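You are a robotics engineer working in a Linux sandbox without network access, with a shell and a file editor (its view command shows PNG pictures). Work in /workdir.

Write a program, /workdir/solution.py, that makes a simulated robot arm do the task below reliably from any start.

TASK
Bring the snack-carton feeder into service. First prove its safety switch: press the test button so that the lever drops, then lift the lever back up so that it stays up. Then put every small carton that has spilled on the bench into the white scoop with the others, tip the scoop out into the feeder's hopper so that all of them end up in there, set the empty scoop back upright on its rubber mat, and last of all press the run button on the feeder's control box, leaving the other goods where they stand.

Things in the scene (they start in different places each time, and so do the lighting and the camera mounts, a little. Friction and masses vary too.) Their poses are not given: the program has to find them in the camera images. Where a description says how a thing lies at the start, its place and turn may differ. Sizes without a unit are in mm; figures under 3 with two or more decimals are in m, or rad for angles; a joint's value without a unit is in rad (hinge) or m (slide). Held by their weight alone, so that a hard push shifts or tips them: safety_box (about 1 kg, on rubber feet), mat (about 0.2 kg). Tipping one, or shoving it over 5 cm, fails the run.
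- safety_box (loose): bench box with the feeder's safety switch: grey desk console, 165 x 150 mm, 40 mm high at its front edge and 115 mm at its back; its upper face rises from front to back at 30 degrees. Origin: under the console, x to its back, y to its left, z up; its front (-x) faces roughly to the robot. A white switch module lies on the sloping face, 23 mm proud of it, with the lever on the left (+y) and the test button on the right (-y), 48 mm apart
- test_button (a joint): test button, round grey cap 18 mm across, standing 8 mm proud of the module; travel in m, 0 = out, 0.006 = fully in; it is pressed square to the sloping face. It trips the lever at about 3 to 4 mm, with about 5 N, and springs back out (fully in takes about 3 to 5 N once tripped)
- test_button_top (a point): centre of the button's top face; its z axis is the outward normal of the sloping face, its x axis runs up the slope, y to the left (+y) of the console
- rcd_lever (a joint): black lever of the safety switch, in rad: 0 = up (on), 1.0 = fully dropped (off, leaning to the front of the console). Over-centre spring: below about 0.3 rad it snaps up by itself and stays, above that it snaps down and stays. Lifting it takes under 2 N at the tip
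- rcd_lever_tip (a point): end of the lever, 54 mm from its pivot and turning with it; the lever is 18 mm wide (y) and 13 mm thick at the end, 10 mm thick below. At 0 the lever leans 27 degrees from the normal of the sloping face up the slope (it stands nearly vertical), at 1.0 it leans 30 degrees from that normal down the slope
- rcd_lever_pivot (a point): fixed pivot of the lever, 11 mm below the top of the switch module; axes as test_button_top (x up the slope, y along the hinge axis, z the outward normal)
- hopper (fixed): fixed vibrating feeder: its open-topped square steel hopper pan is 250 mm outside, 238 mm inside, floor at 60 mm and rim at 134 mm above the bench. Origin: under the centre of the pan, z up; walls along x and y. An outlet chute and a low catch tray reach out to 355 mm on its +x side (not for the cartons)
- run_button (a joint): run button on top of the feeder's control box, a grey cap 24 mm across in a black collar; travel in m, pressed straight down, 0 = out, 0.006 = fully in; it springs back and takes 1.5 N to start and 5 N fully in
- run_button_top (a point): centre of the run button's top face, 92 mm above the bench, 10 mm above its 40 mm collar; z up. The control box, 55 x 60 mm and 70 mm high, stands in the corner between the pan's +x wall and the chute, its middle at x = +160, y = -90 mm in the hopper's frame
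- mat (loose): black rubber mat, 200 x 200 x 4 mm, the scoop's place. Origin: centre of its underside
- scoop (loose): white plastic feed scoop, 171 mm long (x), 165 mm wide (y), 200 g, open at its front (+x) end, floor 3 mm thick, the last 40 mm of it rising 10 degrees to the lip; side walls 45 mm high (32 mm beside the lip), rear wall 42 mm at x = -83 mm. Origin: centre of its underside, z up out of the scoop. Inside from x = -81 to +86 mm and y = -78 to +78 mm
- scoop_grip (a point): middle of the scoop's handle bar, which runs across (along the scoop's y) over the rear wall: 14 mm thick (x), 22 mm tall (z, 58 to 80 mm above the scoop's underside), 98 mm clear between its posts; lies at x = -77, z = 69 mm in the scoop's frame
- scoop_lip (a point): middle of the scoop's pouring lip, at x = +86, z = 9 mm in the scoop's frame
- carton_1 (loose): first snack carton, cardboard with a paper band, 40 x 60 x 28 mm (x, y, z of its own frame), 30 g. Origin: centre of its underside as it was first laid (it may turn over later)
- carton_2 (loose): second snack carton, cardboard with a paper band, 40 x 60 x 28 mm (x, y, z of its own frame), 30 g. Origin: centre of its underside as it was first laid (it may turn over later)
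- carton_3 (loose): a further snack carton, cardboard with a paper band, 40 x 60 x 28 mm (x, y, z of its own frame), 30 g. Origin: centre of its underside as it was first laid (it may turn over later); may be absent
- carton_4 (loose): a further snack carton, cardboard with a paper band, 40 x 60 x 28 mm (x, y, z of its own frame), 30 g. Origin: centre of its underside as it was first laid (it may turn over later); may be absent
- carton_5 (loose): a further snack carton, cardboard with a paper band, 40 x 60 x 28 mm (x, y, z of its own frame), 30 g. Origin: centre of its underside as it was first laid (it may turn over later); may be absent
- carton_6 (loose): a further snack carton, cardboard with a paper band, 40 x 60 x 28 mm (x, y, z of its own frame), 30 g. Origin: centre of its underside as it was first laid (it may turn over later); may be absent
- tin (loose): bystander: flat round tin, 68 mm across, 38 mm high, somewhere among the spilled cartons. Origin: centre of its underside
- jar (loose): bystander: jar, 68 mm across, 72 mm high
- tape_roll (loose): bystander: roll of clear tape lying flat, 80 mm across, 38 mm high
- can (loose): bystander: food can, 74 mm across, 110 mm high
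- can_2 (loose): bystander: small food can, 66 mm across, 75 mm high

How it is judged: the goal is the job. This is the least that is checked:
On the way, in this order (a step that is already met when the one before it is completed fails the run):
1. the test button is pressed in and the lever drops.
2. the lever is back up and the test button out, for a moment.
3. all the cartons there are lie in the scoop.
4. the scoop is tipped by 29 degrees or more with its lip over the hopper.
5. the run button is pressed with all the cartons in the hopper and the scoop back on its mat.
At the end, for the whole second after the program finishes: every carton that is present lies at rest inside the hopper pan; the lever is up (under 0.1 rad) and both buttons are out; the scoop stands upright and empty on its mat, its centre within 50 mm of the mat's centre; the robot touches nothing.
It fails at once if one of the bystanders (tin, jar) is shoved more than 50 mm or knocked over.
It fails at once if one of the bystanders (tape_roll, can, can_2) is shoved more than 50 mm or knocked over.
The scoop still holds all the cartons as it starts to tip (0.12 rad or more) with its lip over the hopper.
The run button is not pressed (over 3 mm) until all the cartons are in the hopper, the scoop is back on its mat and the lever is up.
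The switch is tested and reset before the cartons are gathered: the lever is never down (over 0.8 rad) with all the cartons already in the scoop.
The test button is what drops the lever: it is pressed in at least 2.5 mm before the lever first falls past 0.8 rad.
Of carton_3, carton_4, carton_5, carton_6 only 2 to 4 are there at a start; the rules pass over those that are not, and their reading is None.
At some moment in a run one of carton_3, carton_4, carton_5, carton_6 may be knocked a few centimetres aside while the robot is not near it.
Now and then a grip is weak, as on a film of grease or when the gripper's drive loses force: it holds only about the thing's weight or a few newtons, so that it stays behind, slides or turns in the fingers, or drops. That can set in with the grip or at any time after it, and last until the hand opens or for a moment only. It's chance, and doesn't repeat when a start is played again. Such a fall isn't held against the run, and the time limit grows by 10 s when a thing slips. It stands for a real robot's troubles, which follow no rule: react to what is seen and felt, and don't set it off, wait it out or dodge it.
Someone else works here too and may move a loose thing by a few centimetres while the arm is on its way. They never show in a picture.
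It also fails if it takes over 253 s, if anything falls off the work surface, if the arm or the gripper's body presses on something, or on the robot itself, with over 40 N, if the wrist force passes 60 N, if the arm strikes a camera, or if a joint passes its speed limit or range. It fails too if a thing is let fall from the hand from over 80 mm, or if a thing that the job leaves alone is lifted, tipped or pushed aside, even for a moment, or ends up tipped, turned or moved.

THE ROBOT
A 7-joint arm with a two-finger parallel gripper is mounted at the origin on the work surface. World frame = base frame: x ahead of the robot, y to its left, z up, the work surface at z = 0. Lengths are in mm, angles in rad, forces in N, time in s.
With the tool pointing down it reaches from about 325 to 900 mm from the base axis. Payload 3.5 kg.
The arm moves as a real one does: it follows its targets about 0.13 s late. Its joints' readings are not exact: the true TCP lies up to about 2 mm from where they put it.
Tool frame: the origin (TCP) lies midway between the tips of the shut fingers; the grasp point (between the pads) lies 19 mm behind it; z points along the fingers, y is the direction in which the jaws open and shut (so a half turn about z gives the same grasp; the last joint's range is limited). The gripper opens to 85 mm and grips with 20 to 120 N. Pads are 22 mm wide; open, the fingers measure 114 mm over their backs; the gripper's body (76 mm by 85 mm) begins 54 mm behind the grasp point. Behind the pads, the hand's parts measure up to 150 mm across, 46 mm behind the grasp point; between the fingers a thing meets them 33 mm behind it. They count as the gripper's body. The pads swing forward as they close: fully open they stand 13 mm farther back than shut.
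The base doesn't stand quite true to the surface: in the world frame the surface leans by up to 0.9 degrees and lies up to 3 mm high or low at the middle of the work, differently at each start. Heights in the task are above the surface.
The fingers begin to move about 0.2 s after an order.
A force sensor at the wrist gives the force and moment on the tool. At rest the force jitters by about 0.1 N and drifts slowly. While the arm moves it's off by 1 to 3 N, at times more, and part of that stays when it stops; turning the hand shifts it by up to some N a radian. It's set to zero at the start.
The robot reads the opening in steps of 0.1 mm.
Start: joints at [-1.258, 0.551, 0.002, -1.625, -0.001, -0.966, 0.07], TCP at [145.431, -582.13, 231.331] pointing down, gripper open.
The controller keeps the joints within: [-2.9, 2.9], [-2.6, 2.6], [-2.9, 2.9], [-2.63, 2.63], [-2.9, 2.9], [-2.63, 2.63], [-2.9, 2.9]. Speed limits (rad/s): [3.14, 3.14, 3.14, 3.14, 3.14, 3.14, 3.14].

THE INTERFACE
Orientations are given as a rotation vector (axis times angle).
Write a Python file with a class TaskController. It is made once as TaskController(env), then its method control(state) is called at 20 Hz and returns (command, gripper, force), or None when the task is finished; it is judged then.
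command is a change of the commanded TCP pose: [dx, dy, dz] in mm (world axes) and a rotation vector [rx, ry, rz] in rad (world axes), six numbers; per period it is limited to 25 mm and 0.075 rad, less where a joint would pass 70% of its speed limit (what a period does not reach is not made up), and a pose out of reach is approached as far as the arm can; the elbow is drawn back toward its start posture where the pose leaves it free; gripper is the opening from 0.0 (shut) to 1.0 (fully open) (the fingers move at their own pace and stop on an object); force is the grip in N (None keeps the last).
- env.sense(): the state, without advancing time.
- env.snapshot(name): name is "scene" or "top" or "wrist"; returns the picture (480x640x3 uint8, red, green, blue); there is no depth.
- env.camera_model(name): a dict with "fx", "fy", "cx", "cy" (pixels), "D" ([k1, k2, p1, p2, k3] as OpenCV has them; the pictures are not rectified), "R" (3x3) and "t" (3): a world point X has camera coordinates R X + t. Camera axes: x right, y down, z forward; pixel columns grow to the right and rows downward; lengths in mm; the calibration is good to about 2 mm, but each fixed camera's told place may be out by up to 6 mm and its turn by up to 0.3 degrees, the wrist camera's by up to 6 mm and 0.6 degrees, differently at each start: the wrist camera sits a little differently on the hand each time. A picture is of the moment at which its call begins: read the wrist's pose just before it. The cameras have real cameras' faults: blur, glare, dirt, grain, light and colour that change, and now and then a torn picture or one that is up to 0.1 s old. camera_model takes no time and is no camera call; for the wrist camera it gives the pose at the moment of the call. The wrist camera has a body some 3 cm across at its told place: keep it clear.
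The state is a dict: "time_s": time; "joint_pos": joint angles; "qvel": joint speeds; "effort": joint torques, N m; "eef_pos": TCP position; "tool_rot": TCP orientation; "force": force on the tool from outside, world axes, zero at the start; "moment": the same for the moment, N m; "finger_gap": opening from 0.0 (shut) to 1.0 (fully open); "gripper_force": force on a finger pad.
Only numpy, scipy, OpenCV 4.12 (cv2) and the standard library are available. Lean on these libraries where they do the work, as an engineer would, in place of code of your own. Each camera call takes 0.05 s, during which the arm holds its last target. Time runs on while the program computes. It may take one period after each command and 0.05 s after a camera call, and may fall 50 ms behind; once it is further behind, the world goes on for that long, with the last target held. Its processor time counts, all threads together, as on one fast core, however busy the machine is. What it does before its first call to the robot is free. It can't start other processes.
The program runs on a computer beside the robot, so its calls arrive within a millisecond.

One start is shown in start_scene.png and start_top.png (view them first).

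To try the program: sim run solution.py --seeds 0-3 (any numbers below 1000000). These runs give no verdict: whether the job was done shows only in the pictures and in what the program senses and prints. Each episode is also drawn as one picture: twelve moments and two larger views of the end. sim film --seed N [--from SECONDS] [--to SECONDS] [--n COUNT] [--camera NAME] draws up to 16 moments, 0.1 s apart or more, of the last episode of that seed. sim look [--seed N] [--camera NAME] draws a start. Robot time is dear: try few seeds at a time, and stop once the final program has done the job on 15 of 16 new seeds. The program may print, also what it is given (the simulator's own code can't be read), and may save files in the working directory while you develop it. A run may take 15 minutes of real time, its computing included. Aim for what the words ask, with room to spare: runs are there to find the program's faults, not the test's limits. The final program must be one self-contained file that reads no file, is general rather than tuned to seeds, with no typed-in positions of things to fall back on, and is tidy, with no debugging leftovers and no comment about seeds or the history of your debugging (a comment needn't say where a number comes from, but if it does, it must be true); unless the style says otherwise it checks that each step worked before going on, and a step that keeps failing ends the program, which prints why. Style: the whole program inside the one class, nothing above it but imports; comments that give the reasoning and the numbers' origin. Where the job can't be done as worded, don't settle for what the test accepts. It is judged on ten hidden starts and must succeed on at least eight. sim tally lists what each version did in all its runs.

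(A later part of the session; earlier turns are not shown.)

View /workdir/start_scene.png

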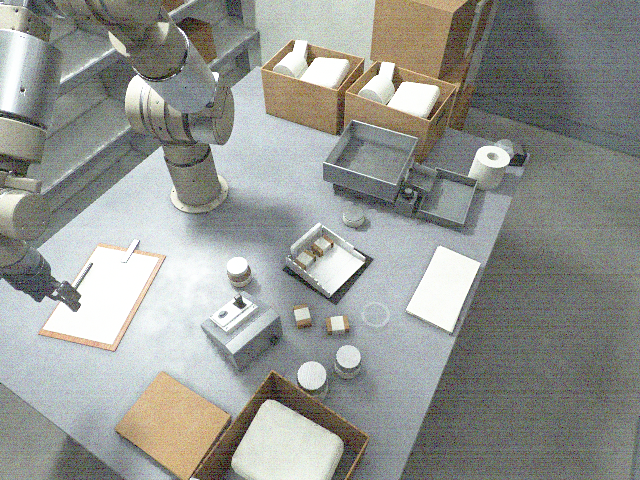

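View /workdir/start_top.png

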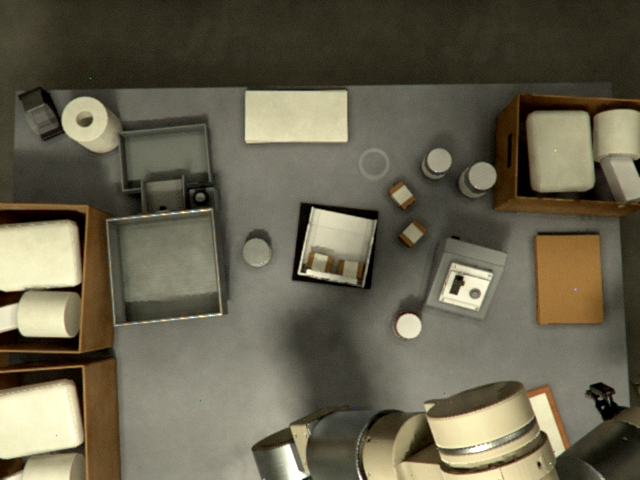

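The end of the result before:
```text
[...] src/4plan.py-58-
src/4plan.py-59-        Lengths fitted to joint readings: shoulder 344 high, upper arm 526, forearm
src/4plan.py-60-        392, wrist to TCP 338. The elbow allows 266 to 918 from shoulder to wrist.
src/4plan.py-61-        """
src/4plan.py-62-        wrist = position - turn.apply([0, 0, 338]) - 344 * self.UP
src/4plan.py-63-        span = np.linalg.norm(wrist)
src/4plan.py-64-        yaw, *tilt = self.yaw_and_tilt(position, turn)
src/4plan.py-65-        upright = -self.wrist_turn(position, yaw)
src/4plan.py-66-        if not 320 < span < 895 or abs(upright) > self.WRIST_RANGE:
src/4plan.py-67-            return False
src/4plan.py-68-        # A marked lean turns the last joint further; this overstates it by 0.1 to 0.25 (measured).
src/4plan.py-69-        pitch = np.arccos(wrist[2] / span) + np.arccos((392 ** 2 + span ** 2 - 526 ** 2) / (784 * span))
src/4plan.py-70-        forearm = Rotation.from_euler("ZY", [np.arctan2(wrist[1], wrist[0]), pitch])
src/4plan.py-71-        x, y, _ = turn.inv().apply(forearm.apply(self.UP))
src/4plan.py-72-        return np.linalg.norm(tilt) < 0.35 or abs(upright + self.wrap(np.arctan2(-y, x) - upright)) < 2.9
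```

```bash
cd /workdir && sed -n 24,260p solution.py
```

```bash
cd /workdir && sed -n 690,1060p solution.py
```

```bash
cd /workdir && sed -n 1060,1390p solution.py
```

```text
        """A step that keeps failing; it ends the program."""

    PERIOD = 0.05
    STROKE = 85.0
    UP = np.array([0, 0, 1.0])
    TRAVEL_Z = 185  # clears the tallest thing in the work area, the lever at 150, with a carton held
    WRIST_RANGE = 2.3  # the last joint stops at 2.9; leaning the hand uses some of the rest

    def __init__(self, env):
        cv2.setNumThreads(1)  # the time of all threads is charged
        self.env = env
        self.models = self.build_models()
        self.mount = {name: np.zeros(6) for name in ("top", "scene", "wrist")}
        self.mount_covariance = np.diag(np.repeat([3.5, 0.006], 3) ** 2)  # up to 6 mm, 0.6 degrees
        self.poses = {}
        self.footings = {}  # measured points of the bench
        self.false_alarms = []  # places where the wrist camera found no carton
        self.packed = []  # cartons known to be in the scoop, in its frame
        self.holding = False  # a carton is in the fingers
        self.tipped = False  # the scoop has been tipped over the hopper
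        self.scoop_grasp = None  # the tool's place and yaw in the scoop's frame
        self.opening, self.grip_force = self.STROKE, 40.0
        self.state = env.sense()
        self.target, self.target_turn = self.tool()
        self.job = self.run()

    def control(self, state):
        self.state = state
        try:
            command = next(self.job, None)
        except self.Failure as failure:
            self.say(f"giving up: {failure}")
            return None
        return None if command is None else (command, self.opening / self.STROKE, self.grip_force)

    def say(self, text):
        print(f"{self.state['time_s']:5.1f} s: {text}")

    # --------------------------------------------------------------- motion

    def tool(self):
        return np.array(self.state["eef_pos"], float), Rotation.from_rotvec(self.state["tool_rot"])

    def gap(self):
        return self.state["finger_gap"] * self.STROKE

    def grip_is_firm(self):
        return self.state["gripper_force"] > self.grip_force / 2

    @staticmethod
    def pointing_down(yaw, lean=0.0):
        """Tool x (the camera's side) heads along yaw; lean turns the hand about the jaws' axis."""
        return Rotation.from_euler("ZXY", [yaw, np.pi, lean])

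    def wrist_turn(self, position, yaw):
        """Yaw counted from straight outward, which is about minus the last joint's angle."""
        return self.wrap(yaw - np.arctan2(position[1], position[0]))

    def yaw_and_tilt(self, position, turn):
        """Split an orientation, with yaw unwrapped so that blends avoid the last joint's stop."""
        _, _, z, w = (turn * self.pointing_down(0).inv()).as_quat()
        yaw = np.arctan2(position[1], position[0]) + self.wrist_turn(position, 2 * np.arctan2(z, w))
        return np.r_[yaw, (turn * self.pointing_down(yaw).inv()).as_rotvec()]

    def step_to(self, position, turn):
        """One period's command toward a pose, kept inside the limits of 25 mm and 0.075 rad."""
        shift, spin = position - self.target, (turn * self.target_turn.inv()).as_rotvec()
        scale = 1 / max(1, np.linalg.norm(shift) / 24.9, np.linalg.norm(spin) / 0.074)
        self.target = self.target + shift * scale
        self.target_turn = Rotation.from_rotvec(spin * scale) * self.target_turn
        return np.r_[shift, spin] * scale

    def wait(self, seconds):
        for _ in range(round(seconds / self.PERIOD)):
            yield np.zeros(6)

    def move(self, position, turn=None, speed=280, spin=0.9, stop=None):
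        """Straight eased move at these mean speeds. Returns False if stop() cut it short."""
        turn = self.target_turn if turn is None else turn
        start, position = self.target, np.asarray(position, float)
        first, last = self.yaw_and_tilt(start, self.target_turn), self.yaw_and_tilt(position, turn)
        distance, angle = np.linalg.norm(position - start), np.linalg.norm(last - first)
        # The roots keep accelerations under 1.5 m/s^2 and 6 rad/s^2.
        seconds = max(distance / speed, angle / spin, np.sqrt(distance / 250), np.sqrt(angle))
        count = int(seconds / self.PERIOD) + 1
        for u in np.arange(1, count + 1) / count:
            u = u * u * (3 - 2 * u)
            yaw, *tilt = first + u * (last - first)
            yield self.step_to(start + u * (position - start),
                               Rotation.from_rotvec(tilt) * self.pointing_down(yaw))
            if stop and stop():
                return False
        return True

    def settle(self):
        """Come to rest in free air and take up the sensed pose, so lost motion does not add up."""
        yield from self.wait(0.3)
        for _ in range(10):
            if np.abs(self.state["qvel"]).max() < 0.01:
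                break
            yield np.zeros(6)
        self.target, self.target_turn = self.tool()

    def travel(self, position, turn):
        """Rise to the travel height if below it, then go to a pose and come to rest."""
        if self.target[2] < self.TRAVEL_Z - 3:
            yield from self.move(np.r_[self.target[:2], self.TRAVEL_Z])
        if position[2] < self.TRAVEL_Z - 3:
            yield from self.move(np.r_[position[:2], self.TRAVEL_Z], turn)
        for _ in range(3):
            yield from self.move(position, turn)
            yield from self.settle()
            if np.linalg.norm(self.target - position) < 6 and (self.target_turn * turn.inv()).magnitude() < 0.04:
                return
        raise self.Failure(f"the arm does not reach {np.round(position)}")

    def mean_force(self):
        readings = []
        for _ in range(3):
            yield np.zeros(6)
            readings.append(self.state["force"])
        return np.mean(readings, axis=0)

    def feel(self, waypoints, speed, limit):
        """Creep through waypoints. Returns where the force rose by limit, or None if it did not."""
        rest = yield from self.mean_force()
        legs = [np.linspace(a, b, int(np.linalg.norm(b - a) / (speed * self.PERIOD)) + 2)[1:]
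                for a, b in itertools.pairwise([self.target, *waypoints])]
        for point in [*np.concatenate(legs), *[waypoints[-1]] * 4]:  # 4 periods for the arm's lag
            yield self.step_to(point, self.target_turn)
            if np.linalg.norm(self.state["force"] - rest) > limit:
                touch = self.tool()[0]
                yield self.step_to(touch, self.target_turn)  # take back the lead at once
                return touch
        return None

    def fingers(self, opening, force=None):
        """Order an opening and wait until the fingers have stopped."""
        self.opening, self.grip_force = opening, force or self.grip_force
        yield from self.wait(0.35)
        for _ in range(15):
            before = self.gap()
            yield from self.wait(0.1)
            if abs(self.gap() - before) < 0.25:
                break

    def look(self, point, distance, turn):
        """Wrist view from this distance, with the point straight along the fingers' direction."""
        camera, (position, now) = self.env.camera_model("wrist"), self.tool()
        eye = now.inv().apply(-camera["R"].T @ camera["t"] - position)
        yield from self.travel(point - turn.apply(eye + [0, 0, distance]), turn)
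        return self.picture("wrist")

    def nearest_yaw(self, position, yaw, period):
        """Of yaw plus any multiple of period, the one in the wrist's range nearest the present one."""
        now = self.wrist_turn(self.target, self.yaw_and_tilt(self.target, self.target_turn)[0])
        options = [y for y in yaw + np.arange(0, 6.2, period)
                   if abs(self.wrist_turn(position, y)) < self.WRIST_RANGE]
        return min(options, key=lambda y: abs(self.wrist_turn(position, y) - now))

    # ------------------------------------------------------------- geometry

    @staticmethod
    def axes(pose):
        return Rotation.from_euler("ZYX", pose[3:6]).as_matrix()

    @classmethod
    def to_world(cls, pose, points):
        return np.asarray(points, float) @ cls.axes(pose).T + pose[:3]

    @classmethod
    def to_local(cls, pose, points):
        return (np.asarray(points, float) - pose[:3]) @ cls.axes(pose)

    @staticmethod
    def wrap(angle, period=2 * np.pi):
        return (angle + period / 2) % period - period / 2

    def bench_z(self, xy):
        """Bench height, from a plane through the things measured so far.

        The plane is drawn toward z = 0 by the stated tolerances (3 mm, 0.9
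        degrees); a measured height counts as good to 2 mm.
        """
        if not self.footings:
            return 0.0
        feet = np.array(list(self.footings.values()))
        middle = feet[:, :2].mean(axis=0)
        rows = np.c_[np.ones(len(feet)), feet[:, :2] - middle] / 2
        prior = np.diag([1 / 3, 1 / 0.01, 1 / 0.01])
        plane = np.linalg.lstsq(np.r_[rows, prior], np.r_[feet[:, 2] / 2, 0, 0, 0], rcond=None)[0]
        return plane[0] + plane[1:] @ (xy[:2] - middle)

    # ---------------------------------------------------------- edge models

    # Top of the switch module, midway between button and lever, in the console's
    # frame (measured); x runs up the slope and z is the outward normal.
    FACE = np.array([-27.5, 0, 100, 0, -np.pi / 6, 0])
    TEST_BUTTON = np.array([0, -24, 7.0])
    LEVER_PIVOT = np.array([9, 24, -12.0])  # under the middle of the slot
    RUN_BUTTON = np.array([160, -90, 92.0])
    SCOOP_LIP = np.array([86, 0, 9.0])

    def build_models(self):
        """Each model is rows of (point, tangent), brighter on the left seen from above."""

        def path(corners, step):
            rows = []
            for a, b in itertools.pairwise(np.array(corners, float)):
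                length = np.linalg.norm(b - a)
                count = max(2, round(length / step))
                rows += [np.r_[a + (b - a) * (i + 1) / (count + 1), (b - a) / length]
                         for i in range(count)]
            return np.array(rows)

        def rectangle(x0, x1, y0, y1, z, step, bright):
            corners = [(x0, y0, z), (x1, y0, z), (x1, y1, z), (x0, y1, z), (x0, y0, z)]
            return path(corners if bright else corners[::-1], step)

        def circle(centre, radius, count, bright):
            a = np.arange(count) * 2 * np.pi / count
            return np.c_[centre + radius * np.c_[np.cos(a), np.sin(a), 0 * a],
                         np.c_[-np.sin(a), np.cos(a), 0 * a] * (1 if bright else -1)]

        # White base plate, black lever slot and the button's dark collar (all measured).
        face = np.r_[rectangle(-47, 58, -49.5, 49.5, -8, 10, True),
                     rectangle(-16.5, 34.5, 14, 34, 0, 6, False),
                     circle((0, -24, 0), 13, 16, False)]
        console = np.c_[self.to_world(self.FACE, face[:, :3]), face[:, 3:] @ self.axes(self.FACE).T]
        # Wall tops (they step down at x = 40, measured), lip and handle (122 long, measured).
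        scoop = np.r_[path([(-85, -82.5, 45), (40, -82.5, 45)], 10),
                      path([(40, -82.5, 32), (86, -82.5, 32)], 10),
                      path([(86, -78, 9), (86, 78, 9)], 10),
                      path([(86, 82.5, 32), (40, 82.5, 32)], 10),
                      path([(40, 82.5, 45), (-85, 82.5, 45)], 10),
                      rectangle(-84, -70, -61, 61, 80, 9, True)]
        # The rims shine; the catch tray's size is measured.
```

```text
                # The pads cover the upper 18 of the carton and stay off the bench.
                turn = self.pointing_down(yaw, lean)
                position = pinch + turn.apply([0, 0, 6 + self.pad_setback(width)]) + 4 * abs(lean) * self.UP
                # What a complication costs, in mm of room.
                cost = (6 * abs(lean) + 10 * abs(twist) + 2 * abs(slide) + 3 * (width > 50)
                        + 2.5 * (play < 20) + 0.3 * abs(self.wrap(yaw - now)))
                yield SimpleNamespace(position=position, turn=turn, yaw=yaw, lean=lean, held=held, cost=cost,
                                      width=width, opening=min(width + play + 30 * abs(twist), self.STROKE))

    def plan_grasp(self, carton, obstacles):
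        """The simplest grasp with room to spare; the hand leans away from tall things if need be."""
        rated = []
        for leans, twists, enough in (([0], [0], 9), (np.linspace(-0.9, 0.9, 13), [0], 4),
                                      (np.linspace(-0.9, 0.9, 9), [-0.45, -0.25, 0.25, 0.45], 1)):
            options = [o for o in self.grasps(carton, leans, twists) if self.reachable(o.position, o.turn)]
            if not options:
                continue
            # The hand at the grasp, and the fingers on their way in.
            hands = {gap: self.hand_points(gap) for gap in {o.opening for o in options}}
            hands = {gap: np.r_[hand, hand[hand[:, 2] > -62] - (0, 0, 35)] for gap, hand in hands.items()}
            points = np.array([o.turn.apply(hands[o.opening]) + o.position for o in options])
            for option, room in zip(options, np.min([d(points).min(axis=1) for d in obstacles], axis=0)):
                option.room = room
            rated.append(max(options + rated, key=lambda o: min(o.room, 13) - o.cost - 20 * (o.room < 3)))
            if rated[-1].room > enough:
                return rated[-1]
        return None

    def plan_placing(self, carton, grasp, packed, tight):
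        """Tool position and turn, and the spot, to set the held carton crosswise far back in the scoop.

        Where the fingers do not fit between neighbours, it lets go just above them, a
        drop of about 20. That is preferred (tight) when another row must fit in front.
        """
        scoop = self.poses["scoop"]
        obstacles = self.solids("scoop") + [self.carton_solid(c) for c in packed]
        side = 78 - carton.size[1] / 2
        spots = np.array(list(itertools.product(np.arange(-50, 84 - carton.size[0] / 2, 3),
                                                [s * (side - g) for s in (-1, 1) for g in (6, 10, 16, 30)] + [0],
                                                (0, 30))), float)
        # The floor is 3 thick and rises 10 degrees from x = 46; a second layer is the last resort.
        stacked = spots[:, 2] > 0
        spots[:, 2] += 3 + np.maximum(spots[:, 0] + carton.size[0] / 2 - 46, 0) * 0.18
        rim = np.array([(x, y, 0.1) for x in np.linspace(-0.5, 0.5, 5) for y in np.linspace(-0.5, 0.5, 7)])
        outline = self.to_world(scoop, spots[:, None] + rim * carton.size)
        free = np.min([d(outline).min(axis=1) for d in obstacles], axis=0) > 3.5
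        x, y, _ = spots.T
        costs = np.where(stacked, 250 + np.abs(x), x + 2 * np.maximum(x - 52, 0))  # shy of the lip
        costs = (costs - 1.2 * np.abs(y))[free]  # close to a side wall, so that two fit abreast
        best = np.argsort(costs)[:40]
        spots, costs = self.to_world(scoop, spots[free][best]), costs[best]

        middle = carton.size[2] / 2 * self.UP
        offset = grasp.turn.inv().apply(grasp.position - grasp.held[:3] - middle)
        lifts = np.arange(0, 49, 4)
        options = []
        # A steeply leaning hand may have to straighten; a carton let go 0.55 rad askew falls flat.
        for carton_yaw, askew in itertools.product((scoop[3], scoop[3] + np.pi),
                                                   {0, np.clip(grasp.lean, -0.55, 0.55)}):
            yaw = grasp.yaw + carton_yaw - grasp.held[3]
            turn = self.pointing_down(yaw, grasp.lean - askew)
            if not self.reachable(scoop[:3], turn):
                continue
            swing = abs(self.wrap(yaw - self.yaw_and_tilt(self.target, self.target_turn)[0]))
            positions = (spots[:, None] + middle + turn.apply(offset)
                         + (lifts[:, None] + 30 * abs(askew)) * self.UP)
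            hand = positions[:, :, None] + turn.apply(self.hand_points(self.gap() + 6))
            room = np.min([d(hand).min(axis=2) for d in obstacles + self.solids("hopper")], axis=0)
            options += [(costs[i] + (0.4 if tight else 0.9) * lifts[j] + 2 * swing + 30 * (askew != 0),
                         positions[i, j], turn, spots[i]) for i, j in np.argwhere(room > 2)]
        if not options:
            raise self.Failure("there is no room for the carton in the scoop")
        return min(options, key=lambda option: option[0])[1:]

    # ------------------------------------------------------------ measuring

    WORK_AREA = (np.array([560.0, 0, 0, 0, 0, 0]), (340, 600))  # middle and half sizes

    def fixed_views(self):
        return [self.picture("top"), self.picture("scene")]

    def locate(self, name, views):
        """Rough pose from the fixed cameras, anywhere ahead of the robot and within its reach."""
        self.poses[name], _ = self.search(name, views, *self.WORK_AREA, np.arange(-np.pi, np.pi, 0.06), 4)
        self.poses[name][2] = self.bench_z(self.poses[name])

    def refind(self, name, view, spread=SLIDING):
        """Update a pose from one wrist view; the thing may have been moved by some centimetres."""
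        old = self.poses[name]
        pose, _ = self.search(name, [view], old, 80, old[3] + np.linspace(-0.4, 0.4, 21), 2.5)
        pose, share = self.fit(name, pose, [view], spread)
        if share > self.GOOD_FIT:
            self.poses[name] = pose
        return share > self.GOOD_FIT

    def update_if_moved(self, name, view):
        """Find a thing again if a wrist view should show it but does not, at its known pose."""
        model, pose = self.models[name], self.poses[name]
        shown = self.in_view(view, self.project(view, self.to_world(pose, model[:, :3]))).mean()
        if shown > 0.7 and self.share(model, pose, view) < 0.4:
            self.refind(name, view)

    def follow(self, name, views):
        """Update a pose from the fixed cameras if they see that the thing has been moved."""
        old = self.poses[name]
        pose, score = self.search(name, views, old, 100, old[3] + np.linspace(-0.5, 0.5, 25), 2)
        if score > 0.35 and (np.linalg.norm(pose[:2] - old[:2]) > 5 or abs(pose[3] - old[3]) > 0.06):
            self.poses[name] = pose

    def survey(self, name, aim, stations):
        """Measure a thing and calibrate the wrist camera from several (yaw, sideways tilt, distance).

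        Turning the hand shows the camera's sideways error, tilting it the error in depth.
        """
        for _ in range(3):
            views, sightings = [], []
            for yaw, tilt, distance in stations:
                pose = self.poses[name]
                turn = self.pointing_down(pose[3] + yaw) * Rotation.from_euler("x", tilt)
                views.append((yield from self.look(self.to_world(pose, aim), distance, turn)))
                self.refind(name, views[-1], self.FREE)
                sightings.append(self.poses[name])
            pose, share = self.fit(name, self.poses[name], views, self.FREE, sightings=sightings)
            if share > self.GOOD_FIT:
                self.poses[name], self.footings[name] = pose, pose[:3] - (0, 0, 4 * (name == "scoop"))
                return
            self.say(f"the {name} does not fit its pictures; looking again")
            if not self.refind(name, views[-1]):
                yield from self.park()
                self.locate(name, self.fixed_views())
        raise self.Failure(f"cannot make out the {name}")

    def park(self):
        """Look down into the hopper; from there the arm hides the bench from neither fixed camera."""
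        hopper = self.poses["hopper"]
        yaw = self.nearest_yaw(hopper, hopper[3], np.pi / 2)
        return (yield from self.look(self.to_world(hopper, (0, 0, 134)), 340, self.pointing_down(yaw)))

    def align_fixed_cameras(self, views):
        """Shift each fixed camera to agree with the wrist camera. The median ignores a moved thing."""
        for view in views:
            errors = []
            for name in ("console", "scoop", "hopper"):
                pose = self.poses[name]
                errors.append(self.search(name, [view], pose, 28, [pose[3]], 2)[0][:3] - pose[:3])
            self.mount[view.name][:3] = view.camera["R"] @ np.median(errors, axis=0)

    def inside(self, name, point, half):
        return np.all(np.abs(self.to_local(self.poses[name], point[:3])[:2]) < half)

    # ----------------------------------------------------- the safety switch

    def push_button(self, position, normal, turn):
        """Press a button home. Returns the stroke felt, from the first touch to the hard stop."""
        yield from self.travel(position + 14 * normal, turn)
        yield from self.move(position + 7 * normal)
        yield from self.wait(0.2)
        rest = yield from self.mean_force()
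        untouched = deepest = self.tool()[0]
        # Both buttons take at most about 5 N, so 9 N is the end of their 6 mm travel.
        for command in self.feel([position - 13 * normal], 7, 9):
            yield command
            deepest = self.tool()[0]
            if (self.state["force"] - rest) @ normal < 0.8:
                untouched = deepest
        yield from self.move(position + 14 * normal)
        return (untouched - deepest) @ normal

    def lever_point(self, angle, radius, below=0.0, aside=0.0):
        """World point of the lever: along it, toward its lower face, and along its hinge."""
        lean = np.radians(27) - angle
        point = self.LEVER_PIVOT + (radius * np.sin(lean) - below * np.cos(lean), aside,
                                    radius * np.cos(lean) + below * np.sin(lean))
        return self.to_world(self.poses["console"], self.to_world(self.FACE, point))

    def look_at_lever(self, yaw):
        """Measure the console again and return the shades where a dropped lever lies.

        The camera always stands right over the pivot, so that the shades can be compared.
        """
        for _ in range(3):
            turn, aim = self.pointing_down(self.poses["console"][3] + yaw), self.lever_point(0, 0)
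            view = yield from self.look(aim, 240, turn)
            if not self.refind("console", view):
                self.refind("console", (yield from self.look(aim, 350, turn)))
            elif np.linalg.norm(self.lever_point(0, 0) - aim) < 4:
                points = [self.lever_point(1, radius, -3, aside)
                          for radius in range(22, 57, 2) for aside in range(-22, 19, 2)]
                return self.sample(view.grey, self.project(view, np.array(points)))
        raise self.Failure("lost sight of the console")

    def prove_switch(self):
        yield from self.survey("console", self.FACE[:3],
                               [(-1.2, -0.35, 300), (0, 0, 330), (np.pi / 2, 0.35, 260)])
        before = yield from self.look_at_lever(np.pi / 2)

        def lever_is_up():
            # The black lever can mirror a lamp, so it is judged by change, not by darkness:
            # the correlation is over 0.96 when it is up and under 0.75 when down (measured).
            return np.corrcoef(before, (yield from self.look_at_lever(0)))[0, 1] > 0.87

        # The hand stays upright (square to the face it could not reach a near console),
        # jaws along the slope so that it is narrow beside the lever, and moves along the
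        # face's normal. The fingertips' uphill edge, 7 mm from the TCP, meets the cap.
        for _ in range(3):
            console = self.poses["console"]
            button = self.to_world(console, self.to_world(self.FACE, self.TEST_BUTTON) - (7, 0, 0))
            normal = self.axes(console) @ self.axes(self.FACE)[:, 2]
            yield from self.push_button(button, normal, self.pointing_down(console[3] + np.pi / 2))
            if not (yield from lever_is_up()):
                break
        else:
            raise self.Failure("the test button does not drop the lever")
        self.say("the test button dropped the lever")

        # The side of the fingers follows the lever's tip along its arc, rising a little
        # faster so that friction cannot wedge it, to 0.15 rad: halfway from the snap to the stop.
        for _ in range(3):
            console = self.poses["console"]
            back = self.axes(console)[:, 0]
            arc = [self.lever_point(angle, 54, 6.5) - 11 * back - overlap * self.UP
                   for angle, overlap in np.linspace((1.2, 15), (0.15, 9), 12)]
            yield from self.travel(arc[0] - 8 * back, self.pointing_down(console[3]))
            yield from self.feel(arc, 25, 8)
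            yield from self.move(self.target - 10 * back + 5 * self.UP)
            if (yield from lever_is_up()):
                break
        else:
            raise self.Failure("the lever does not stay up")
        self.say("the lever is back up")

    # -------------------------------------------------- gathering the cartons

    CLEAR_MATCH = 0.84  # a carton score that clutter hardly ever reaches

    def on_bench(self, view, place):
        """Whether a carton seen at this place would be on the bench, not in the scoop or the hopper.

        The line of sight decides for the hopper, since a carton can lie under its pan.
        Behind the hopper the fixed cameras see only the hopper and the parked arm.
        """
        hopper = self.poses["hopper"]
        eye, top = self.to_local(hopper, [self.eye(view), place + 24 * self.UP])
        at_rim = top + (eye - top) * (134 - top[2]) / (eye[2] - top[2])
        behind = top[1] * np.sign(self.to_local(hopper, self.poses["mat"][:3])[1]) < -125
        return not (behind or np.abs(at_rim[:2]).max() < 125 or self.inside("scoop", place, 84))

    @staticmethod
    def seconded(carton, others, within):
        """Whether any of the others lies at nearly the same place."""
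        return any(np.linalg.norm(other.pose[:2] - carton.pose[:2]) < within for other in others)

    def misses(self, place):
        """How often the wrist camera has looked here for a carton and found none."""
        return sum(np.linalg.norm(p[:2] - place[:2]) < 25 for p in self.false_alarms)

    def spilled_cartons(self, views):
        """The cartons that distant views show outside scoop and hopper."""
        centre, half = self.WORK_AREA
        centre = np.r_[centre[:2], self.bench_z(centre)]
        seen = [(carton, view) for view in views
                for carton in self.find_cartons(view, centre, half, wanted=self.on_bench)
                if self.on_bench(view, carton.pose[:3])]
        spilled = []
        for carton, view in sorted(seen, key=lambda pair: -pair[0].score):
            # Cartons score over 0.8 and clutter seldom over 0.75. The stronger the
            # evidence, the more fruitless close looks it takes to dismiss it.
            twice = self.seconded(carton, [c for c, other in seen if other is not view], 18)
            if carton.score > self.CLEAR_MATCH:
                patience = np.inf if twice else 3
            else:
                patience = int(twice or carton.score > 0.78)
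            if self.misses(carton.pose) < patience and not self.seconded(carton, spilled, 25):
                spilled.append(carton)
        return spilled

    def study_carton(self, rough):
        """Measure the carton seen from afar, and its neighbours. Returns (carton, grasp) or None."""
        place = np.r_[rough.pose[:2], self.bench_z(rough.pose)]
        # Two views, 90 apart along the picture's wide side, tell how tall the neighbours are.
        if self.inside("hopper", place, 160):
            # The pan overhangs its base, so a carton this close is viewed from farther out.
            hopper = self.poses["hopper"]
            wall = np.abs(self.to_local(hopper, place)[:2]).argmax()
            turn = self.pointing_down(self.nearest_yaw(place, hopper[3] + (1 - wall) * np.pi / 2, np.pi))
            away, offsets = place - hopper[:3], (230, 140)
        else:
            turn = self.pointing_down(self.nearest_yaw(place, rough.pose[3], np.pi / 2))
            away, offsets = self.target - place, (90, 0)
        aside = turn.apply([0, 1, 0])
        aside *= np.copysign(1, aside @ away)
        # After a miss here, stand elsewhere, which moves glare and dirt off the carton.
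        stand = place + turn.apply([(0, -70, 70)[self.misses(place) % 3], 0, 0])
        views = []
        for offset, distance in zip(offsets, (470, 420)):
            views.append((yield from self.look(stand + offset * aside, distance, turn)))
        for name in ("console", "scoop"):
            self.update_if_moved(name, views[0])

        sure = []
        for faintest in (0.1, 0.03):
            first, second = (self.find_cartons(view, place, 140, 0.55, self.on_bench, faintest)
                             for view in views)
            # Close up, a carton in full view scores over 0.9; a lesser match needs both views.
            sure += [(c, cartons) for cartons, others in ((second, first), (first, second)) for c in cartons
                     if np.linalg.norm(c.pose[:3] - place) < 100 and not self.inside("scoop", c.pose, 84)
                     and (c.score > self.CLEAR_MATCH or c.score > 0.75 and self.seconded(c, others, 8))]
            if any(c.score > 0.88 and np.linalg.norm(c.pose[:3] - place) < 20 for c, _ in sure):
                break
        if not sure and rough.score > self.CLEAR_MATCH and self.seconded(rough, first + second, 15):
            # The wrist camera can only tell that it is still there: go by the far view.
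            rough.pose[2] = place[2]
            sure = [(rough, [])]
        if not sure:
            self.false_alarms.append(place)
            return None
        carton, cartons = min(sure, key=lambda s: np.linalg.norm(s[0].pose[:3] - place) - 150 * s[0].score)
        obstacles = self.solids("console", "hopper", "scoop", "mat")
        obstacles += [self.carton_solid(c) for c in cartons if c is not carton and c.score > 0.76]
        # A round outline centred on or beside a known thing is that thing's own edge.
        known = obstacles + [self.carton_solid(carton)]
        obstacles += [self.round_solid(good) for good in self.find_goods(views, carton.pose, 190)
                      if min(d(np.r_[good[:2], place[2] + 4]) for d in known) > 24]
        grasp = self.plan_grasp(carton, obstacles)
        if grasp is None:
            self.say("no room for the hand at this carton yet")
            return None
        return carton, grasp

    def still_there(self, carton):
        """A last look from just above, between the fingers, in case the carton was moved meanwhile."""
        view = self.picture("wrist")
        view.last_row = 370  # the palm begins here (measured)
        return any(self.seconded(carton, [seen], 7 if seen.score > 0.9 else 14)
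                   and abs(self.wrap(seen.pose[3] - carton.pose[3], np.pi)) < 0.25
                   for faintest in (0.1, 0.03)
                   for seen in self.find_cartons(view, carton.pose, 45, 0.6, faintest=faintest))

    def grasp_carton(self, carton, grasp, confirmed):
        """Carry out a planned grasp and lift. Returns whether the carton came along."""
        inward = grasp.turn.apply([0, 0, 1])
        above = grasp.position - 130 * inward
        yield from self.travel(above, grasp.turn)
        if not confirmed and not self.still_there(carton):
            self.say("the carton is not seen where it was")
            return False

        self.opening = grasp.opening
        yield from self.move(grasp.position - 34 * inward, speed=130)
        yield from self.settle()
        if (yield from self.feel([grasp.position], 30, 7)) is not None:
            self.say("the fingers met something on the way down")
        else:
            yield from self.fingers(0, 30)
            self.holding = grasp.width - 6 < self.gap() < grasp.opening - 5 and self.grip_is_firm()
            if self.holding and (yield from self.move(above, speed=150, stop=lambda: not self.grip_is_firm())):
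                return True
            self.say("no firm grip on the carton")
            yield from self.wait(0.25)
            if self.still_holding():
                yield from self.feel([grasp.position - 2 * inward], 30, 5)  # set it back down
            self.holding = False
            yield from self.fingers(grasp.opening)
        yield from self.move(above, speed=150)
        return False

    def still_holding(self):
        if self.holding and self.gap() < 20:  # a carton's least size is 28
            self.say("the carton slipped out of the fingers")
            self.holding = False
        return self.holding
```

```text
        return self.holding

    def cartons_in_scoop(self, view):
        cartons = self.find_cartons(view, self.poses["scoop"][:3] + 4 * self.UP, 110)
        return [c for c in cartons if self.inside("scoop", c.pose, (90, 74))]

    def remember_packed(self, pose, size):
        scoop = self.poses["scoop"]
        self.packed.append((self.to_local(scoop, pose[:3]), pose[3] - scoop[3], size))

    def with_remembered(self, seen):
        """The cartons seen in the scoop, and those known to be there that glare hides."""
        scoop = self.poses["scoop"]
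        known = [SimpleNamespace(pose=np.r_[self.to_world(scoop, place), scoop[3] + yaw, 0, 0], size=size)
                 for place, yaw, size in self.packed]
        clear = [c for c in seen if c.score > 0.78]
        return seen + [c for c in known if not self.seconded(c, clear, 28)]

    def look_at_scoop(self, yaw):
        """Measure the scoop again, from higher up if it is not found. Returns the cartons in it."""
        turn = self.pointing_down(yaw)
        for distance in (340, 410, 490):
            aim = self.poses["scoop"][:3] - turn.apply([25 * self.holding, 0, 0])  # see past a held carton
            view = yield from self.look(aim, distance, turn)
            if self.refind("scoop", view):
                return self.cartons_in_scoop(view)
        raise self.Failure("lost sight of the scoop")

    def deliver(self, carton, grasp, tight):
        """Put the held carton in the scoop, or in the hopper if it strayed during the pour."""
        if self.tipped:
            hopper = self.poses["hopper"]
            # About as high as a second layer of cartons; the hand's wide parts stay above the rim.
            position = self.to_world(hopper, (0, 0, 125))
            turn = self.pointing_down(self.nearest_yaw(hopper, hopper[3], np.pi / 2))
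        else:
            scoop = self.poses["scoop"]
            yaw = self.nearest_yaw(scoop, grasp.yaw + scoop[3] - grasp.held[3], np.pi)
            packed = self.with_remembered((yield from self.look_at_scoop(yaw)))
            if not self.still_holding():
                return
            position, turn, spot = self.plan_placing(carton, grasp, packed, tight)
            self.remember_packed(np.r_[spot, self.poses["scoop"][3]], carton.size)
        yield from self.travel(position + 28 * self.UP, turn)
        if self.still_holding():
            yield from self.feel([position + 2.5 * self.UP], 25, 5)
        if self.still_holding():
            yield from self.fingers(self.gap() + 6)
            yield from self.move(self.target + 35 * self.UP, speed=80)
            self.holding = False
            self.say(f"put a carton in the {'hopper' if self.tipped else 'scoop'}")

    def gather(self):
        """Pick up cartons until none of the cameras sees any more on the bench."""
        for _ in range(6):
            yield from self.park()
            views = self.fixed_views()
            self.follow("scoop", views)
            self.follow("mat", views)
            spilled = self.spilled_cartons(views)
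            if not spilled and not self.tipped:
                # Dirt or the console can hide one from both fixed cameras, so look from high up too.
                middle = np.mean([self.poses[name][:3] for name in ("console", "scoop", "hopper")], axis=0)
                overview = yield from self.look(middle, 640, self.pointing_down(0))
                spilled = [c for c in self.spilled_cartons([overview]) if c.score > self.CLEAR_MATCH]
            if not spilled:
                return
            self.packed = []
            for carton in self.cartons_in_scoop(views[0]):
                if carton.score > 0.75:
                    self.remember_packed(carton.pose, carton.size)
            for index, rough in enumerate(spilled):
                for again in (False, True):
                    self.opening = self.STROKE
                    plan = yield from self.study_carton(rough)
                    if plan is None:
                        break
                    # Found twice in the same place, it needs no last look, which flare can blind.
                    confirmed = again and self.seconded(rough, plan[:1], 5)
                    if (yield from self.grasp_carton(*plan, confirmed)):
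                        yield from self.deliver(*plan, tight=len(spilled) - index > 2)
                        break
                    rough = plan[0]
        raise self.Failure("a carton is still on the bench")

    # ------------------------------------------------------------- the scoop

    def hand_for(self, scoop):
        """Tool pose that holds the scoop at this pose."""
        place, yaw = self.scoop_grasp
        return self.to_world(scoop, place), Rotation.from_matrix(self.axes(scoop)) * self.pointing_down(yaw)

    def scoop_is_loose(self):
        """The grip has gone weak, or the 14 mm handle (it reads 12) has turned in it or left it."""
        return not self.grip_is_firm() or abs(self.gap() - 13) > 4

    def scoop_is_gone(self):
        return self.gap() < 7

    def take_scoop(self, heading, load):
        """Grip the handle from above, the way round that lets the wrist turn the scoop to heading.

        Returns the number of cartons in it; with fewer than load it is left standing.
        """
        for along in (0, 0, 25, -25):  # a carton may lie in the way of the middle
            scoop = self.poses["scoop"]
            side = min((-np.pi / 2, np.pi / 2), key=lambda s: max(
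                abs(self.wrist_turn(scoop, yaw + s)) for yaw in (scoop[3], heading)))
            self.scoop_grasp = (-77, along, 69 - 19), side  # the pads' middle on the handle's middle
            self.opening = 32
            count = sum(c.score > 0.78 for c in (yield from self.look_at_scoop(scoop[3] + side)))
            if count < load:
                return count
            position, turn = self.hand_for(self.poses["scoop"])
            above = position - turn.apply([0, 0, 38])
            yield from self.travel(above, turn)
            if (yield from self.feel([position], 26, 7)) is None:
                yield from self.fingers(0, 120)  # the load levers 0.3 N m against the pads
                if not self.scoop_is_loose():
                    return count
                yield from self.fingers(32)
            self.say("no firm grip on the scoop")
            yield from self.move(above, speed=80)
        raise self.Failure("cannot grip the scoop")

    def carry_scoop(self, poses, stop, speed=170, spin=0.8):
        for pose in poses:
            if not (yield from self.move(*self.hand_for(pose), speed, spin, stop)):
                return False
        return True

    def raised(self, pose):
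        """Over a pose, 20 above the hopper's rim, leaning back a little to keep the load in."""
        return np.r_[pose[:2], self.poses["hopper"][2] + 158, pose[3], -0.05, 0]

    def on_mat(self):
        """The scoop's place: on the middle of the mat and square to it, its handle toward the robot."""
        mat = self.poses["mat"]
        outward = np.arctan2(mat[1], mat[0])
        return np.r_[mat[:3] + 4 * self.UP, outward + self.wrap(mat[3] - outward, np.pi / 2), 0, 0]

    def set_scoop_down(self, pose, droop=0.0):
        """Lower the scoop until it bears and let go.

        If it droops from the fingers, the handle comes down on an arc about the
        lip's place, so that the lip lands there and the scoop unfolds flat.
        """
        position, turn = self.hand_for(pose)
        handle = np.array([-77, 0, 69]) - self.SCOOP_LIP
        # The last part is slow: the stiff contact adds 1.4 N for every mm/s (measured).
        slow = 0.17 if droop else 0.07
        path = [position + self.axes(pose) @ (Rotation.from_euler("y", angle).apply(handle) - handle)
                for angle in np.linspace(max(droop, slow), slow, 8)]
        yield from self.move(np.r_[path[0][:2], max(self.target[2], path[0][2])], turn, 170, 0.8)
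        yield from self.move(path[0], speed=150, stop=self.scoop_is_gone)
        yield from self.settle()
        borne = droop > slow and (yield from self.feel(path, 30, 6)) is not None
        if not borne and not self.scoop_is_gone():
            yield from self.feel([position, position - 7 * self.UP], 9, 4)
        kept = not self.scoop_is_gone()
        yield from self.fingers(32)
        yield from self.move(self.target + 45 * self.UP, speed=80)
        return kept

    def free_place(self):
        """Where to put the scoop after a spill: on the mat, or the nearest clear bench beside it."""
        views = self.fixed_views()
        self.follow("mat", views)
        home = self.on_mat()
        obstacles = self.solids("console", "hopper")
        obstacles += [self.carton_solid(c) for view in views + [self.picture("wrist")]
                      for c in self.find_cartons(view, home, 300, 0.7)]
        obstacles += [self.round_solid(g) for g in self.find_goods(views, home, 330) if g[4] > 0.35]
        floor = np.c_[self.grid((0, 0), 86, 21.5).reshape(-1, 2), np.full(81, 20)]
        poses = [home + (x, y, 0, turn, 0, 0) for x, y in self.grid((0, 0), 200, 20).reshape(-1, 2)
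                 for turn in (0, -0.5, 0.5) if 430 < np.hypot(home[0] + x, home[1] + y) < 680]
        points = np.array([self.to_world(pose, floor) for pose in poses])
        room = np.min([d(points).min(axis=1) for d in obstacles], axis=0)
        return poses[np.argmax(np.minimum(room, 20) - 0.03 * np.linalg.norm(poses - home, axis=1))]

    def rescue_scoop(self):
        """The grip on the scoop has failed aloft: put it down if it is still held, and find it again."""
        self.say("the scoop has dropped" if self.scoop_is_gone() else "the scoop is slipping")
        if not self.scoop_is_gone():
            # Hanging from its handle the scoop reaches 175 down; that must clear the hopper's rim.
            yaw = self.yaw_and_tilt(self.target, self.target_turn)[0]
            yield from self.move(np.r_[self.target[:2], 325], speed=120)
            yield from self.move(self.target, self.pointing_down(yaw))
            yield from self.settle()
        if not self.scoop_is_gone():
            place = self.free_place()
            yield from self.set_scoop_down(place, droop=1.0 if self.scoop_is_loose() else 0.2)
        self.opening = 32
        yield from self.park()
        self.locate("scoop", self.fixed_views())
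        yield from self.measure_fallen_scoop()

    def measure_fallen_scoop(self):
        """Fit the scoop to two wrist views, starting from several leans: it may lie across something."""
        rough = self.poses["scoop"]
        turn = self.pointing_down(self.nearest_yaw(rough, rough[3], np.pi / 2))
        views = []
        for aside in (-45, 45):
            views.append((yield from self.look(rough[:3] + turn.apply([0, aside, 0]), 440, turn)))
        fits = []
        for pitch, roll in itertools.product((0, -0.25, 0.25, -0.5, 0.5), (0, -0.25, 0.25)):
            lean = np.array([0, 0, 85 * (np.sin(abs(pitch)) + np.sin(abs(roll))), 0, pitch, roll])
            pose, _ = self.search("scoop", views, rough + lean, 60, rough[3] + np.linspace(-0.3, 0.3, 11), 3)
            fits.append(self.fit("scoop", pose, views, np.array([20, 20, 20, 0.2, 0.2, 0.2])))
        pose, share = max(fits, key=lambda fit: fit[1])
        if share < self.GOOD_FIT:
            raise self.Failure("the scoop has fallen over or cannot be found")
        self.poses["scoop"] = pose

    def lift_scoop(self, heading):
        """Grip the scoop and raise it. Returns False if it slipped and the bench must be looked over."""
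        load = 0
        for _ in range(4):
            count = yield from self.take_scoop(heading, load)
            if count < load:
                return False
            load, start = count, self.poses["scoop"]
            if (yield from self.carry_scoop([self.raised(start)], self.scoop_is_loose, 130)):
                self.say(f"lifted the scoop, in which {load} cartons show")
                return True
            if self.scoop_is_gone() or self.tool()[0][2] - self.hand_for(start)[0][2] > 50:
                yield from self.rescue_scoop()
                return False
            self.say("the grip on the scoop is weak; gripping again")
            yield from self.set_scoop_down(start, droop=0.17)
        raise self.Failure("the scoop keeps slipping")

    def return_scoop(self, *via):
        home = self.on_mat()
        if ((yield from self.carry_scoop([*via, self.raised(home)], self.scoop_is_loose))
                and (yield from self.set_scoop_down(home))):
            self.poses["scoop"] = home
        else:
            yield from self.rescue_scoop()

    def pour(self):
        """Tip the scoop out over the hopper's wall that faces the mat, and put it back."""
        hopper = self.poses["hopper"]
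        toward = hopper[:2] - self.poses["mat"][:2]
        # Along the hopper's y axis: its +x side has the chute, its -x side is too near the robot.
        heading = hopper[3] + np.copysign(np.pi / 2, toward @ self.axes(hopper)[:2, 1])

        def lip_at(tilt, ahead, height):
            pose = np.r_[0, 0, 0, heading, tilt, 0]
            lip = hopper[:3] + (ahead * np.cos(heading), ahead * np.sin(heading), height)
            return np.r_[lip - self.to_world(pose, self.SCOOP_LIP), pose[3:]]

        def upset():
            return self.scoop_is_gone() or np.linalg.norm(self.state["force"]) > 15

        # The lip sinks into the pan as the tilt lifts the floor off the rim (always 20 clear),
        # so the cartons fall only about 60, and draws back to spread them. They start to slide
        # near 0.55 rad (measured); 1.05 is enough for a friction coefficient of 1.2.
        tipping = [lip_at(0.3, -15, 140), lip_at(0.7, -50, 118), lip_at(1.05, -60, 140)]
        if not (yield from self.lift_scoop(heading)):
            return
        if (yield from self.carry_scoop([lip_at(-0.05, -20, 172)], self.scoop_is_loose)):
            self.tipped = True
            if (yield from self.carry_scoop(tipping, upset, 80, 0.35)):
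                yield from self.wait(0.3)
                self.follow("mat", self.fixed_views())
                self.say("tipped the scoop out")
                yield from self.return_scoop(lip_at(0, -55, 175))
                return
        yield from self.rescue_scoop()

    # --------------------------------------------------------------- the job

    def load_hopper(self):
        """Do whatever is still undone until the bench is clear and the empty scoop is on its mat."""
        loaded = True
        for _ in range(5):
            yield from self.gather()
            if loaded:
                yield from self.pour()
            elif np.linalg.norm(self.poses["scoop"][:2] - self.poses["mat"][:2]) > 22:
                self.say("the scoop is off the middle of its mat")
                if (yield from self.lift_scoop(self.on_mat()[3])):
                    yield from self.return_scoop()
            else:
                return
            if self.tipped:
                scoop = self.poses["scoop"]
                left = yield from self.look_at_scoop(self.nearest_yaw(scoop, scoop[3], np.pi / 2))
                loaded = any(c.score > 0.78 for c in left)
        raise self.Failure("cannot get the scoop emptied and back on its mat")

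    def start_feeder(self):
        hopper = self.poses["hopper"]
        # Cartons in a heap hide one another, so this count is only a lower bound.
        count = max(sum(self.inside("hopper", c.pose, 119)
                        for c in self.find_cartons(view, hopper[:3] + 60 * self.UP, 119))
                    for view in ((yield from self.park()), self.picture("scene")))
        if not count:
            raise self.Failure("the cartons are not in the hopper")
        self.say(f"bench and scoop are clear, and {count} cartons show in the hopper")
        # Jaws along the pan's wall: the fingers are narrow enough that way for the 35 beside it.
        self.opening = 0
        turn = self.pointing_down(self.nearest_yaw(hopper, hopper[3], np.pi))
        for _ in range(3):
            view = yield from self.look(self.to_world(hopper, self.RUN_BUTTON), 240, turn)
            pose, share = self.fit("cap", hopper, [view], np.array([4, 4, 0, 0, 0, 0]))
            button = self.to_world(pose if share > self.GOOD_FIT else hopper, self.RUN_BUTTON)
            stroke = yield from self.push_button(button, self.UP, turn)
            if stroke > 3.5:
                self.say(f"pressed the run button {stroke:.1f} mm in")
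                yield from self.park()
                return
        raise self.Failure("the run button does not go in")

    def run(self):
        self.opening = 0
        first_views = self.fixed_views()
        for name in ("console", "scoop", "hopper"):
            self.locate(name, first_views)
        yield from self.prove_switch()

        self.opening = self.STROKE
        yield from self.survey("scoop", (0, 0, 0), [(0, 0.15, 400), (0, -0.15, 340)])
        self.poses["mat"] = self.poses["scoop"] - (0, 0, 4, 0, 0, 0)
        yield from self.survey("hopper", (50, 0, 134), [(0, -0.25, 420), (0, 0, 400)])
        self.align_fixed_cameras(first_views)
        yield from self.load_hopper()
        yield from self.start_feeder()
```

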